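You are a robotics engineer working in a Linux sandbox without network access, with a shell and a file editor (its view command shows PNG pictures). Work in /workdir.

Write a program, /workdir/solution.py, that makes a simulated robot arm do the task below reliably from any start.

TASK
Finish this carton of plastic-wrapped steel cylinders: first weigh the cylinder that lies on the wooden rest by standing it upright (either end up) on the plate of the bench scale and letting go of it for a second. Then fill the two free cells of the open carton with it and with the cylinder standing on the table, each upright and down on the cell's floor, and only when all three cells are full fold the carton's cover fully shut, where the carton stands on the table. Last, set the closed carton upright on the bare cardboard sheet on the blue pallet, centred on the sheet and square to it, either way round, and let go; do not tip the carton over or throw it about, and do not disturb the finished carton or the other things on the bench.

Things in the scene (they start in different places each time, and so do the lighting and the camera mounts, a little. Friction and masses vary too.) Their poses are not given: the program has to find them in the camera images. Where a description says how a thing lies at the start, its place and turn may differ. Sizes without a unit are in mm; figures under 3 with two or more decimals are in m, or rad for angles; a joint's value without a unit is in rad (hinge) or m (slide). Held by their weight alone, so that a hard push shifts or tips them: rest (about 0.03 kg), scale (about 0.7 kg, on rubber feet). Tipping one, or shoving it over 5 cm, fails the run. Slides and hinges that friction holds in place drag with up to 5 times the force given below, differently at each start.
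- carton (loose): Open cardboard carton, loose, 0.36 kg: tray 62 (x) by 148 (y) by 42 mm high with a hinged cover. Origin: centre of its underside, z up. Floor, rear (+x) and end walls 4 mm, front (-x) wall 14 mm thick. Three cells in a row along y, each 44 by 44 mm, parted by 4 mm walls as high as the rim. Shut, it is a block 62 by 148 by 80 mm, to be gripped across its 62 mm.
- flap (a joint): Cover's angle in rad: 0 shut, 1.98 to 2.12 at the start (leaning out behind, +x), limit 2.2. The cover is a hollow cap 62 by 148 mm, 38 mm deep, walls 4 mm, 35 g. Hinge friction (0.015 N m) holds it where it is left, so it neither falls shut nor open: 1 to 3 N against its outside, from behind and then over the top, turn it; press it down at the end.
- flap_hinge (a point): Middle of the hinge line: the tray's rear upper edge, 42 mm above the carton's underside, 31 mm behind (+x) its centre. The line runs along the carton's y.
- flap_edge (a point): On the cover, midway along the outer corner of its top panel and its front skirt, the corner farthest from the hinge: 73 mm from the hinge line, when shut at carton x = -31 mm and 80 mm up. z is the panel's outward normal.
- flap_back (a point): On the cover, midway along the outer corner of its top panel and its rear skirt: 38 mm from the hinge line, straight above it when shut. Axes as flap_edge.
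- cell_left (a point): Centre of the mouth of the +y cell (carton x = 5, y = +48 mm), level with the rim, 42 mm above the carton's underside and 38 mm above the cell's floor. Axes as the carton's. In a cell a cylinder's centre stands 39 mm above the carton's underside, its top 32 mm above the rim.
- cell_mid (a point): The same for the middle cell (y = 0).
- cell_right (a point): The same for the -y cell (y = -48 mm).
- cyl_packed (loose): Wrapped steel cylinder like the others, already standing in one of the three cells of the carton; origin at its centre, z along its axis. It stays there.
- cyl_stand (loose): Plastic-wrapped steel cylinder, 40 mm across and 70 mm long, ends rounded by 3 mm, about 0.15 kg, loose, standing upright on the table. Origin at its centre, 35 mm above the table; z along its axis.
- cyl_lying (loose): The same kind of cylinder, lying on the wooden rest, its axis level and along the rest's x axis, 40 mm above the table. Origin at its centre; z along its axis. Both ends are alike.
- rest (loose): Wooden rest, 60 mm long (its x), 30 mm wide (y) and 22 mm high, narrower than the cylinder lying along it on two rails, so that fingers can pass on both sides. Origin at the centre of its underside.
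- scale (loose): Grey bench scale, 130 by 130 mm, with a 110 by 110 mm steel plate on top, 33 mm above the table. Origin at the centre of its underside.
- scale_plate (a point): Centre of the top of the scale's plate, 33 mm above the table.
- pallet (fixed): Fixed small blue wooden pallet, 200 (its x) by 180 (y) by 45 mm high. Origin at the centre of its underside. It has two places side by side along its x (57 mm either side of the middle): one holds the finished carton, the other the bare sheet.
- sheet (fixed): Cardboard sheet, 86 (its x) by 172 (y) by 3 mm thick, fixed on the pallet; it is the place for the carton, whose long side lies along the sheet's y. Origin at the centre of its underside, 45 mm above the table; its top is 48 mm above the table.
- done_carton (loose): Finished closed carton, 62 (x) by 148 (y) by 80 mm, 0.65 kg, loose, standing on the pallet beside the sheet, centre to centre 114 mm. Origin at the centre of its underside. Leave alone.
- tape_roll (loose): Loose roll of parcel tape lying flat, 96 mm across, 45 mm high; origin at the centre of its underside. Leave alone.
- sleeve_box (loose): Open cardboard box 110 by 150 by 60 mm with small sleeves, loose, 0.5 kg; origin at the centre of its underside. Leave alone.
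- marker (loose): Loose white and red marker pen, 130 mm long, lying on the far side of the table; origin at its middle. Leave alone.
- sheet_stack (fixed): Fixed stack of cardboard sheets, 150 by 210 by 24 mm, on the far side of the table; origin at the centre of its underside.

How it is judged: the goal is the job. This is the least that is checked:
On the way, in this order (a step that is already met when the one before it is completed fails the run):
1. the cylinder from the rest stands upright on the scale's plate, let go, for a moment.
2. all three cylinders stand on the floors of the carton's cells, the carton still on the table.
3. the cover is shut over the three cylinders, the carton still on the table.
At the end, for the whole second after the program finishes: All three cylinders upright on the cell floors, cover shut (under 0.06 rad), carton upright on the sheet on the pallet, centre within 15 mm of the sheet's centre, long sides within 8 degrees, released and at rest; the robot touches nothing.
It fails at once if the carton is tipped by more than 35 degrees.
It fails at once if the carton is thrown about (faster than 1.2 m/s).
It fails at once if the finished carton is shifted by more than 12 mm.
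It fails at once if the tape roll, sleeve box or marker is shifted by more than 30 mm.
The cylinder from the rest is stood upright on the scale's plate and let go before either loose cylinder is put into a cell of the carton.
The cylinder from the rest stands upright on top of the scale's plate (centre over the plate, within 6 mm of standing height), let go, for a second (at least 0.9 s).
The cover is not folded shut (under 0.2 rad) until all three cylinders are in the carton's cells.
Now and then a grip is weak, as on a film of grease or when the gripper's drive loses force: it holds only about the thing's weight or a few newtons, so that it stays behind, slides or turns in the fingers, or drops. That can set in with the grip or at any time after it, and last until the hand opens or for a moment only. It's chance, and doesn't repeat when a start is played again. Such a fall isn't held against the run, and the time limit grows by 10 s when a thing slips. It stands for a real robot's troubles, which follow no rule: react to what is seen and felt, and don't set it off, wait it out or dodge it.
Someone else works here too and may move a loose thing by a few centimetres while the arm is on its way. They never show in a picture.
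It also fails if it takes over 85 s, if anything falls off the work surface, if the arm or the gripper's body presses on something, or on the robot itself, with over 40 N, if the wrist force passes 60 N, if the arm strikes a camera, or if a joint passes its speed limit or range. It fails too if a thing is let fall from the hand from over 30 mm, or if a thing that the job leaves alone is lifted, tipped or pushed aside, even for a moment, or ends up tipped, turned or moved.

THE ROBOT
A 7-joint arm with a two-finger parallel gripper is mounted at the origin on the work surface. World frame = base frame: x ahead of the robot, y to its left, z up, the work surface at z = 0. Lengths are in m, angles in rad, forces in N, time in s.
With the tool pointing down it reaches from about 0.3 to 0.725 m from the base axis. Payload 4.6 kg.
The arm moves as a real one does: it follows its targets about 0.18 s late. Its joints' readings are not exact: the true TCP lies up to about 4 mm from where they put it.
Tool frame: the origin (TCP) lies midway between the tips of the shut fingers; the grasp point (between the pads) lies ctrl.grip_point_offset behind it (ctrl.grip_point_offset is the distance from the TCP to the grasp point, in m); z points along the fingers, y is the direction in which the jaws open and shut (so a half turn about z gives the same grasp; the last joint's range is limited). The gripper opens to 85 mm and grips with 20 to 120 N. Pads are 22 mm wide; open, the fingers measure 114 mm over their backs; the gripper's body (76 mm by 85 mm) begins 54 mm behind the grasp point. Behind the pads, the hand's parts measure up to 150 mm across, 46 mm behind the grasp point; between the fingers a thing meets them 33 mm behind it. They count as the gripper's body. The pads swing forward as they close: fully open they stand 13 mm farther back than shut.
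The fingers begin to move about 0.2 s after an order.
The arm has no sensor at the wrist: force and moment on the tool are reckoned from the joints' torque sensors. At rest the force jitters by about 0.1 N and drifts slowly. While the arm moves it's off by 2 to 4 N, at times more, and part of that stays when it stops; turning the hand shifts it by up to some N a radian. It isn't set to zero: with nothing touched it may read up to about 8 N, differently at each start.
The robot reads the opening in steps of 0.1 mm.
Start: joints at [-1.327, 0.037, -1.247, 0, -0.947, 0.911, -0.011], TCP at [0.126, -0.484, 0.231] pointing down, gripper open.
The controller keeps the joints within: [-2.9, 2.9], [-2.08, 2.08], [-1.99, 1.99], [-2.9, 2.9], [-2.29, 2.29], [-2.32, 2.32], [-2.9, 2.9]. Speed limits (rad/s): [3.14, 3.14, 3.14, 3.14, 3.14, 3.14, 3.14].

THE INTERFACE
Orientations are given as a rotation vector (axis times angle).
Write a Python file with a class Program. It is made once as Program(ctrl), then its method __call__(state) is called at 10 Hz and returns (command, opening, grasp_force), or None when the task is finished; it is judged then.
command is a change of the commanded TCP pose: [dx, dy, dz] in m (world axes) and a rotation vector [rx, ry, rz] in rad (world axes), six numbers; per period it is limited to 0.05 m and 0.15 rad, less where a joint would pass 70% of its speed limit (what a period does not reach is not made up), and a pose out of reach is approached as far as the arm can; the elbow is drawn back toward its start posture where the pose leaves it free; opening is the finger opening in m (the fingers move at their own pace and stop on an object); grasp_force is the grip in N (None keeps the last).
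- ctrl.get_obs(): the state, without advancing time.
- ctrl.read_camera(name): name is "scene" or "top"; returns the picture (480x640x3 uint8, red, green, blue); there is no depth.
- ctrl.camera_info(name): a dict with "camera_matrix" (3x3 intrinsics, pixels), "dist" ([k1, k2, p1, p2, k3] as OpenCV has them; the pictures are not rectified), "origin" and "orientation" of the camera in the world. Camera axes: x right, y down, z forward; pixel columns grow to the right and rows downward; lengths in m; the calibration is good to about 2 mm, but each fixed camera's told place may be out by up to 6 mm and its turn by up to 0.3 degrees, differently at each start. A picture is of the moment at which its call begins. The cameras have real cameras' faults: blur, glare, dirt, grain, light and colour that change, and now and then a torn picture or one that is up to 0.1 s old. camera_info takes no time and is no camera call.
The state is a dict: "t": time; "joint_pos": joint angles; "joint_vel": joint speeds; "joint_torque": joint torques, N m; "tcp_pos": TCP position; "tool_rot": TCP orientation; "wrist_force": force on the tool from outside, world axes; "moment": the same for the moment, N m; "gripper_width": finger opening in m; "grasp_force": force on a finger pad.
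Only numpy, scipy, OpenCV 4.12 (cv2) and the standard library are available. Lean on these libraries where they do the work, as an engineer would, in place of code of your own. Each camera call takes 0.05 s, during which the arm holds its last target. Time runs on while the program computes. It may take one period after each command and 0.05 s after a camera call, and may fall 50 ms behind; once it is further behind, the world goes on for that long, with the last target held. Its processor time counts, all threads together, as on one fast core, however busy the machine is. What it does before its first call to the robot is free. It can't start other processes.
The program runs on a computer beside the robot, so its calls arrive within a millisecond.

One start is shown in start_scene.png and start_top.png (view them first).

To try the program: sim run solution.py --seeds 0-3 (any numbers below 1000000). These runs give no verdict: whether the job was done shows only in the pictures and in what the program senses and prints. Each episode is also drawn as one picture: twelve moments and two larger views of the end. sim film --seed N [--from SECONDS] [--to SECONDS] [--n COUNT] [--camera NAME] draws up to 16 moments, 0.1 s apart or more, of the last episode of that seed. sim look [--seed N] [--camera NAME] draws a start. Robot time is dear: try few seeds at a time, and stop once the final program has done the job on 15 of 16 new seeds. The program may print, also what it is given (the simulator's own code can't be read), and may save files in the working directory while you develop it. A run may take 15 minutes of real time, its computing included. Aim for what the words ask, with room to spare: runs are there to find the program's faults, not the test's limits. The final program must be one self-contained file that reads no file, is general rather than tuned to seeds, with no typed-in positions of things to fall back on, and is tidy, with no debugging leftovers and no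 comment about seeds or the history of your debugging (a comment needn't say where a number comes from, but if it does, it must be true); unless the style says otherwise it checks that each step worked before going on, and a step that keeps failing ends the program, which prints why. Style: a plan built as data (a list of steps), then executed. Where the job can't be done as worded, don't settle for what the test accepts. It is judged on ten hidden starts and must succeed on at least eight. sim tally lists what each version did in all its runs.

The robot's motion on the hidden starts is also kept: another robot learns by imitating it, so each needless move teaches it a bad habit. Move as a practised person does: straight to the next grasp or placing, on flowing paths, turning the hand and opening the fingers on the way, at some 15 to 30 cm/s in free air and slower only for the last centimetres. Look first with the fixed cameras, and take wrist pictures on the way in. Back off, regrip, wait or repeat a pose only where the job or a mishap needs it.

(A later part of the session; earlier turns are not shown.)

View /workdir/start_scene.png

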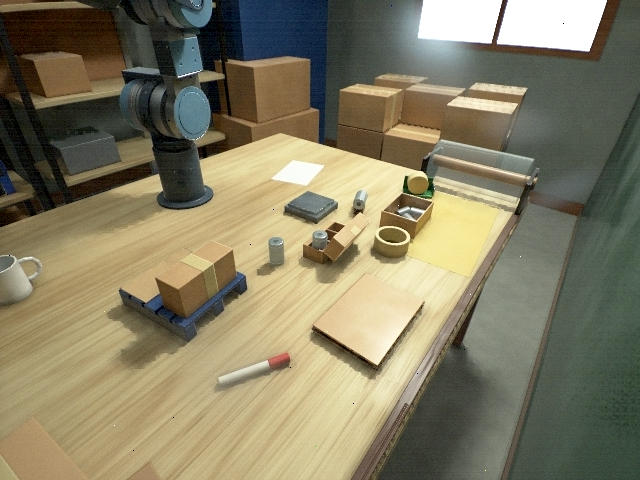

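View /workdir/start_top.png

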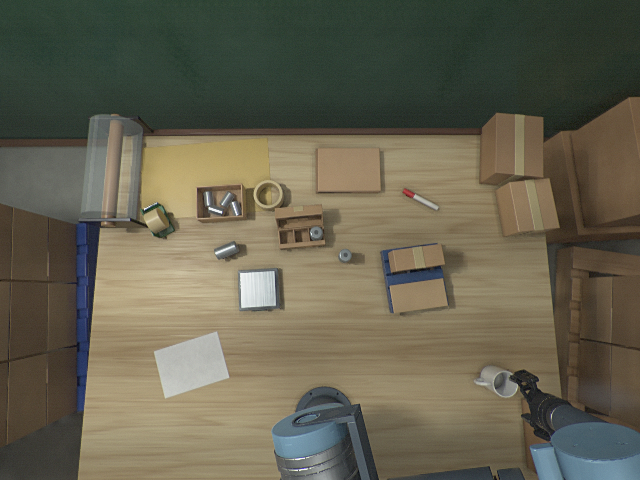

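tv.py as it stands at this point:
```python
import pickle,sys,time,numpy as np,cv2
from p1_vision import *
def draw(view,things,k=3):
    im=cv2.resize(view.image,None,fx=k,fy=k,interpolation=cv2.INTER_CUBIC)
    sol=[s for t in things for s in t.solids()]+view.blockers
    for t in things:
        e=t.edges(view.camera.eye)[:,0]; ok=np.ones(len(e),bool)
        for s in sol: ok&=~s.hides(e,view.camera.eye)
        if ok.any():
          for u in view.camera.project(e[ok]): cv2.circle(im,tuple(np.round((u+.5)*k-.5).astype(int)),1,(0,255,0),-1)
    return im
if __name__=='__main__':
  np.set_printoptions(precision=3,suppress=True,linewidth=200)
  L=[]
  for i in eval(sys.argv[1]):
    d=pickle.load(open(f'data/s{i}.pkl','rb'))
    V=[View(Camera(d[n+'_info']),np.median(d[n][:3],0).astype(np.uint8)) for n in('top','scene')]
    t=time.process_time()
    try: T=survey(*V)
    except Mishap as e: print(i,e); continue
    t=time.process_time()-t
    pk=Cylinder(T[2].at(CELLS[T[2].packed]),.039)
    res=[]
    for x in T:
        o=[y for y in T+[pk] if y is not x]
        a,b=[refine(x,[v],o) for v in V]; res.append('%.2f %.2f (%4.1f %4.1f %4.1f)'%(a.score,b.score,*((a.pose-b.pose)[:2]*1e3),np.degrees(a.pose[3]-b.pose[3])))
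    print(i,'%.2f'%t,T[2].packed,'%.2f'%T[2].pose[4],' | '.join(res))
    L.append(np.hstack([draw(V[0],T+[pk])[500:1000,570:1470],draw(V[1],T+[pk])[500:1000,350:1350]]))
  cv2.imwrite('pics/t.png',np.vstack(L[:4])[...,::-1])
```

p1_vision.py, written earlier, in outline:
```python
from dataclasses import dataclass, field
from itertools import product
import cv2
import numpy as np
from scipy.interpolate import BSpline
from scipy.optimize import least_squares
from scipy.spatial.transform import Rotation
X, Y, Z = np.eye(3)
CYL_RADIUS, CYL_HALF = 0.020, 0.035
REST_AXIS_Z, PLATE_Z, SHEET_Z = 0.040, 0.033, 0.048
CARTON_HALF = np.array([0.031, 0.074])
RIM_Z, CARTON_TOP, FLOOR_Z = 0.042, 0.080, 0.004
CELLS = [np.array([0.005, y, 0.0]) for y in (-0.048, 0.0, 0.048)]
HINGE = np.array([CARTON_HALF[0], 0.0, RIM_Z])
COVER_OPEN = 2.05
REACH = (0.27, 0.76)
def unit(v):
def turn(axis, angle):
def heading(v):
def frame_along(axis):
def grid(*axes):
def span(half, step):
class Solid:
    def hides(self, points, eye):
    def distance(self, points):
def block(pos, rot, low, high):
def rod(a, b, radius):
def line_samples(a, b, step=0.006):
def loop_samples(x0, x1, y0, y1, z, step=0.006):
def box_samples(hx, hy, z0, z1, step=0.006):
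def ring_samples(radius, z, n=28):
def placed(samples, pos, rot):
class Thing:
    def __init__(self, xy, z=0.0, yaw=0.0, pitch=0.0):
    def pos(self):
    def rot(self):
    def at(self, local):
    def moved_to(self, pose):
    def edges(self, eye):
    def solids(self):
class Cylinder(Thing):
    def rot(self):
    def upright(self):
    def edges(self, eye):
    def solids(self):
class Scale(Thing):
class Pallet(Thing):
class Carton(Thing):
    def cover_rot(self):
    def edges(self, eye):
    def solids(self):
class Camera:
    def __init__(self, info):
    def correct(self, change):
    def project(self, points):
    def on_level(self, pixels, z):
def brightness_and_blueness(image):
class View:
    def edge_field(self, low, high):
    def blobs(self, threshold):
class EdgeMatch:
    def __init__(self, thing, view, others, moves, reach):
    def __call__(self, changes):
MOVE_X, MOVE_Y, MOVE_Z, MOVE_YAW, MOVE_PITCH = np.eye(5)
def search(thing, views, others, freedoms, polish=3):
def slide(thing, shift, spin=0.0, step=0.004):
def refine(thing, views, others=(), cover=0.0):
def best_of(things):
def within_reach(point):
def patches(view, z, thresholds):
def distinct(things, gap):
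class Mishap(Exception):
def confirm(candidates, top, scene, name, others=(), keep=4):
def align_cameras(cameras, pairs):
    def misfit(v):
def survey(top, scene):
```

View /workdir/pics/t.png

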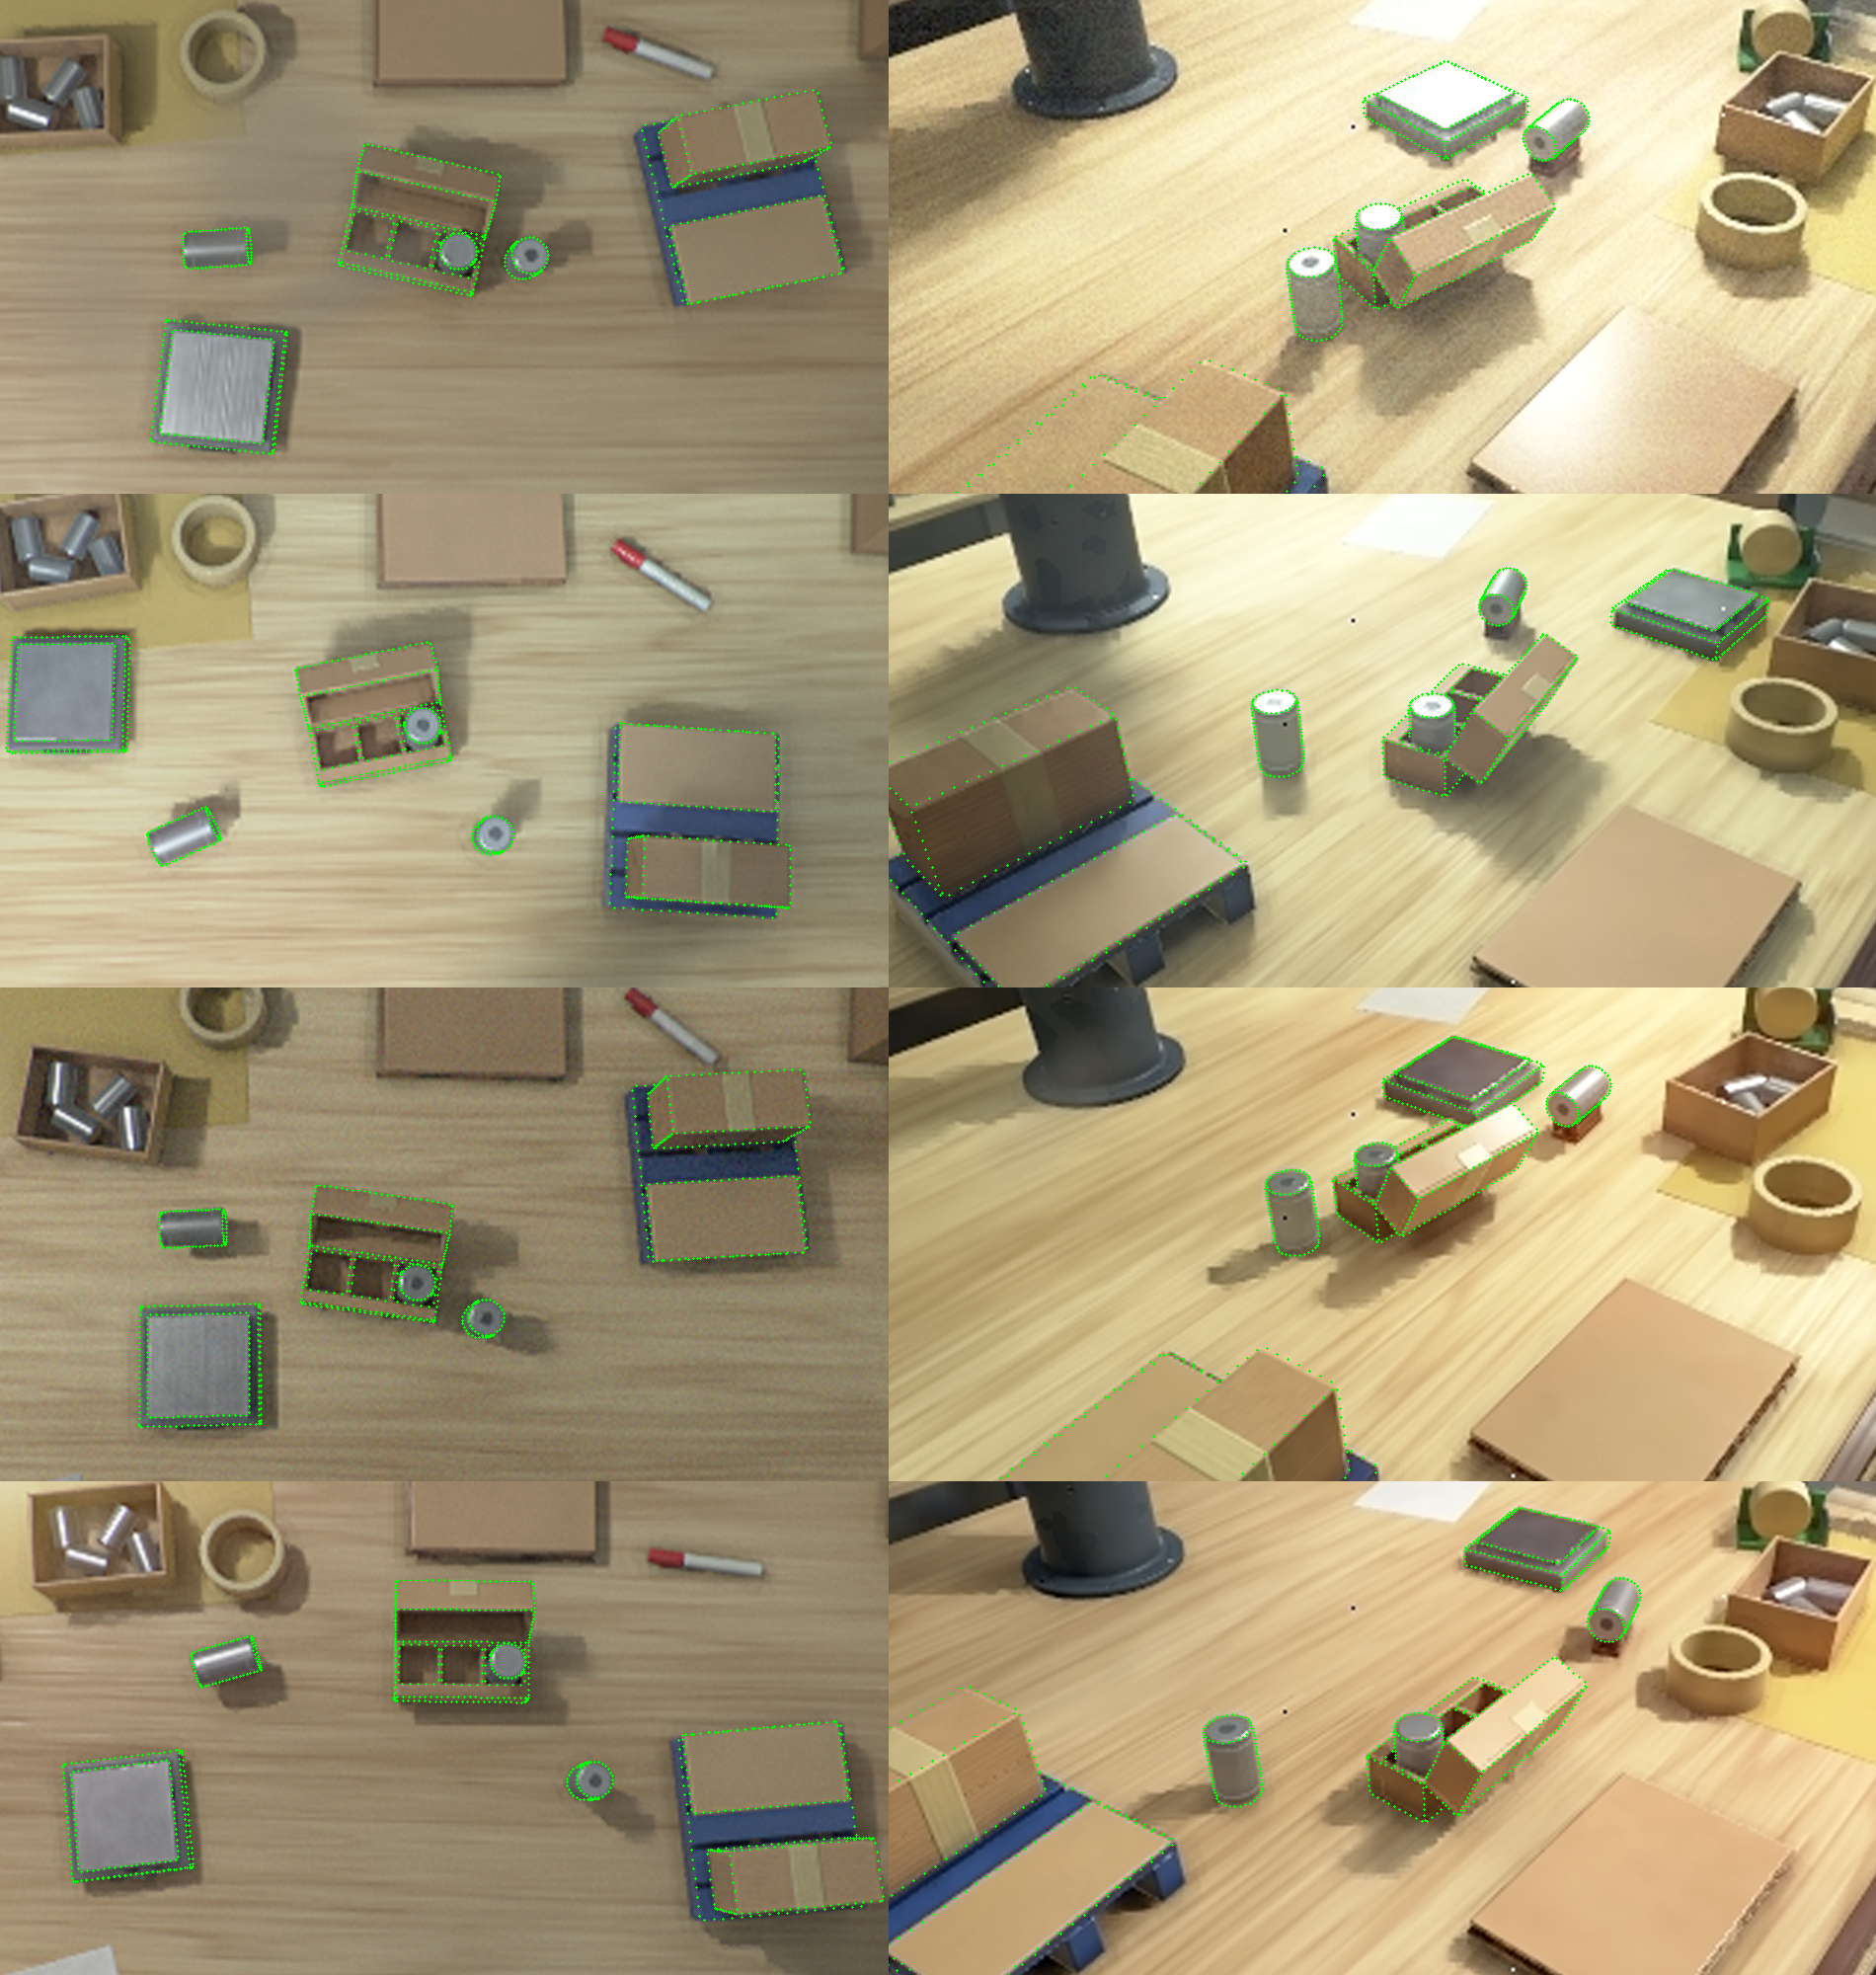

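```bash
cd /workdir; cat > t2.py <<'E'
from tv import *
import p1_vision as v
S=[]
for i in range(0,32):
    d=pickle.load(open(f'data/s{i}.pkl','rb'))
    V=[View(Camera(d[n+'_info']),np.median(d[n][:3],0).astype(np.uint8)) for n in('top','scene')]
    if i in(7,8,18): print(i,[np.r_[p[0],p[1:]].round(3) for p in patches(V[0],.045,(.25,.45)) if p[1]>.1]); continue
    T=survey(*V); S.append((V,T)); print(i,[t.pose[[0,1,3]].round(2).tolist() for t in T])
for z0,z1 in product((0,.002,.004,.006),(.022,.024,.026,.028,.03)):
    Scale.local_edges=np.concatenate([loop_samples(-0.055, 0.055, -0.055, 0.055, PLATE_Z),box_samples(0.065, 0.065, z0,z1)])
    Scale.local_blocks[0]=((-0.065, -0.065, z0), (0.065, 0.065, z1))
    r=[(refine(T[1],[V[0]]),refine(T[1],[V[1]],[T[2]])) for V,T in S]
    print(z0,z1,np.mean([b.score for a,b in r]).round(3),np.mean([(a.pos-b.pos)*1e3 for a,b in r],0).round(1))
for z in (.045,.048):
    Pallet.local_edges = np.concatenate([
        loop_samples(-0.1, 0.1, -0.09, 0.09, 0.045, 0.01),
        loop_samples(0.014, 0.1, -0.086, 0.086, SHEET_Z, 0.008),
        placed(box_samples(*CARTON_HALF, 0.0, CARTON_TOP, 0.008), -0.057 * X + z * Z, np.eye(3))])
    print(z,np.mean([refine(T[0],[V[1]]).score for V,T in S]))
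E
OMP_NUM_THREADS=1 python3 t2.py
```

```text
0 [[0.58, -0.38, 3.33], [0.38, 0.19, 1.47], [0.53, -0.02, -0.23], [0.52, -0.14, 0.0], [0.53, 0.19, 1.64]]
1 [[0.44, -0.32, 6.2], [0.59, 0.38, 1.56], [0.53, 0.03, 0.18], [0.42, -0.1, 0.0], [0.43, 0.24, 1.98]]
2 [[0.61, -0.36, 3.22], [0.38, 0.21, 1.61], [0.47, 0.03, -0.12], [0.44, -0.1, 0.0], [0.53, 0.23, 1.64]]
3 [[0.42, -0.38, 0.11], [0.41, 0.33, 1.72], [0.58, -0.04, 0.01], [0.46, -0.19, 0.0], [0.58, 0.22, 1.87]]
4 [[0.44, -0.31, 6.47], [0.6, 0.3, 3.09], [0.5, 0.03, -0.03], [0.4, -0.15, 0.0], [0.42, 0.33, 2.13]]
5 [[0.43, -0.33, 3.3], [0.36, 0.31, 1.68], [0.55, 0.02, -0.05], [0.47, -0.14, 0.0], [0.53, 0.41, 2.08]]
6 [[0.54, -0.27, 3.29], [0.32, 0.35, 0.09], [0.43, 0.02, 0.08], [0.41, -0.12, 0.0], [0.46, 0.25, 2.45]]
7 [array([0.17 , 0.402, 0.197, 0.139, 1.873]), array([ 0.461, -0.259,  0.184,  0.116,  1.745]), array([0.521, 0.187, 0.126, 0.125, 0.026]), array([ 0.461, -0.26 ,  0.18 ,  0.111,  1.737])]
8 [array([0.168, 0.402, 0.195, 0.136, 1.866]), array([0.288, 0.324, 0.132, 0.128, 3.119]), array([ 0.579, -0.369,  0.183,  0.114,  1.533]), array([ 0.577, -0.369,  0.177,  0.108,  1.513])]
9 [[0.48, -0.24, 6.31], [0.44, 0.15, 0.08], [0.58, 0.08, 0.05], [0.45, -0.09, 0.0], [0.58, 0.37, 1.75]]
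10 [[0.52, -0.39, 3.18], [0.64, 0.26, 0.13], [0.47, 0.12, -0.09], [0.47, -0.09, 0.0], [0.48, 0.34, 2.01]]
11 [[0.39, -0.39, 6.41], [0.51, 0.34, 0.09], [0.58, -0.0, -0.28], [0.52, -0.14, 0.0], [0.43, 0.21, 1.97]]
12 [[0.58, -0.29, 6.43], [0.64, 0.33, -0.02], [0.53, 0.08, -0.1], [0.47, -0.16, 0.0], [0.47, 0.37, 2.1]]
13 [[0.49, -0.37, 6.32], [0.57, 0.22, 1.54], [0.54, 0.04, -0.27], [0.5, -0.22, 0.0], [0.42, 0.3, 2.27]]
14 [[0.62, -0.36, 3.29], [0.63, 0.34, 1.58], [0.54, 0.14, 0.48], [0.44, -0.13, 0.0], [0.47, 0.33, 1.77]]
15 [[0.48, -0.4, 6.31], [0.55, 0.23, 0.12], [0.49, -0.02, -0.34], [0.46, -0.19, 0.0], [0.36, 0.35, 2.49]]
16 [[0.52, -0.37, 6.25], [0.5, 0.33, 1.71], [0.48, -0.04, -0.19], [0.41, -0.17, 0.0], [0.48, 0.15, 1.95]]
17 [[0.57, -0.27, 3.02], [0.51, 0.34, 3.0], [0.49, 0.06, 0.02], [0.48, -0.1, 0.0], [0.37, 0.25, 2.24]]
18 [array([0.447, 0.396, 0.118, 0.118, 1.579]), array([ 0.536, -0.204,  0.181,  0.115,  1.579]), array([0.669, 0.354, 0.118, 0.081, 1.457]), array([ 0.538, -0.204,  0.174,  0.105,  1.579])]
19 [[0.45, -0.42, 6.47], [0.44, 0.32, 0.04], [0.5, -0.06, -0.36], [0.46, -0.21, 0.0], [0.43, 0.17, 1.72]]
20 [[0.43, -0.32, 3.06], [0.37, 0.21, 0.09], [0.58, 0.06, -0.02], [0.43, -0.15, 0.0], [0.51, 0.29, 1.88]]
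21 [[0.48, -0.37, 0.04], [0.49, 0.38, 0.06], [0.48, 0.13, 0.03], [0.46, -0.23, 0.0], [0.59, 0.24, 2.26]]
22 [[0.49, -0.29, 3.15], [0.55, 0.28, 0.09], [0.6, -0.01, 0.05], [0.46, -0.05, 0.0], [0.38, 0.34, 2.06]]
23 [[0.43, -0.27, 3.04], [0.65, 0.3, 1.53], [0.58, -0.0, -0.16], [0.48, -0.12, 0.0], [0.47, 0.17, 1.8]]
24 [[0.52, -0.39, 6.12], [0.41, 0.2, 0.03], [0.43, -0.06, -0.31], [0.39, -0.23, 0.0], [0.65, 0.28, 1.88]]
25 [[0.42, -0.36, 2.97], [0.42, 0.17, 0.02], [0.58, 0.0, -0.19], [0.4, -0.18, 0.0], [0.6, 0.39, 2.33]]
26 [[0.39, -0.42, 6.4], [0.31, 0.36, 3.12], [0.45, -0.05, -0.27], [0.4, -0.17, 0.0], [0.59, 0.25, 2.25]]
27 [[0.51, -0.37, 0.16], [0.62, 0.31, 3.09], [0.57, 0.01, -0.22], [0.42, -0.22, 0.0], [0.38, 0.36, 2.15]]
28 [[0.57, -0.25, 6.21], [0.66, 0.19, 3.1], [0.45, -0.03, -0.26], [0.39, -0.17, 0.0], [0.51, 0.35, 2.46]]
29 [[0.53, -0.25, 6.36], [0.3, 0.33, 0.01], [0.6, 0.03, -0.13], [0.52, -0.08, 0.0], [0.48, 0.17, 2.1]]
30 [[0.57, -0.23, 6.46], [0.36, 0.33, 0.08], [0.52, -0.0, 0.01], [0.4, -0.23, 0.0], [0.49, 0.27, 2.12]]
31 [[0.49, -0.25, 6.12], [0.65, 0.27, 3.02], [0.55, 0.1, 0.19], [0.53, -0.04, 0.0], [0.41, 0.28, 2.47]]
0 0.022 1.023 [0.9 0.1 0. ]
0 0.024 0.989 [0.1 0.4 0. ]
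0 0.026 0.967 [-0.6 -0.7  0. ]
0 0.028 0.972 [-1.2 -0.5  0. ]
0 0.03 0.915 [-1.1  0.6  0. ]
0.002 0.022 1.073 [0.6 0.5 0. ]
0.002 0.024 1.049 [-0.1  1.1  0. ]
0.002 0.026 1.002 [-0.5 -0.1  0. ]
0.002 0.028 1.013 [-1.3  0.3  0. ]
0.002 0.03 0.966 [-1.2  0.7  0. ]
0.004 0.022 1.093 [0.3 1.1 0. ]
0.004 0.024 1.078 [-0.3  1.6  0. ]
0.004 0.026 1.026 [-1.1  1.4  0. ]
0.004 0.028 1.028 [-1.5  0.9  0. ]
0.004 0.03 0.989 [-1.4  1.3  0. ]
0.006 0.022 1.059 [-0.1  1.6  0. ]
0.006 0.024 1.065 [-0.8  2.3  0. ]
0.006 0.026 1.018 [-1.3  2.2  0. ]
0.006 0.028 1.016 [-2.   1.7  0. ]
0.006 0.03 0.978 [-2.2  2.   0. ]
0.045 1.2999718983066546
0.048 1.1152638957634458
```

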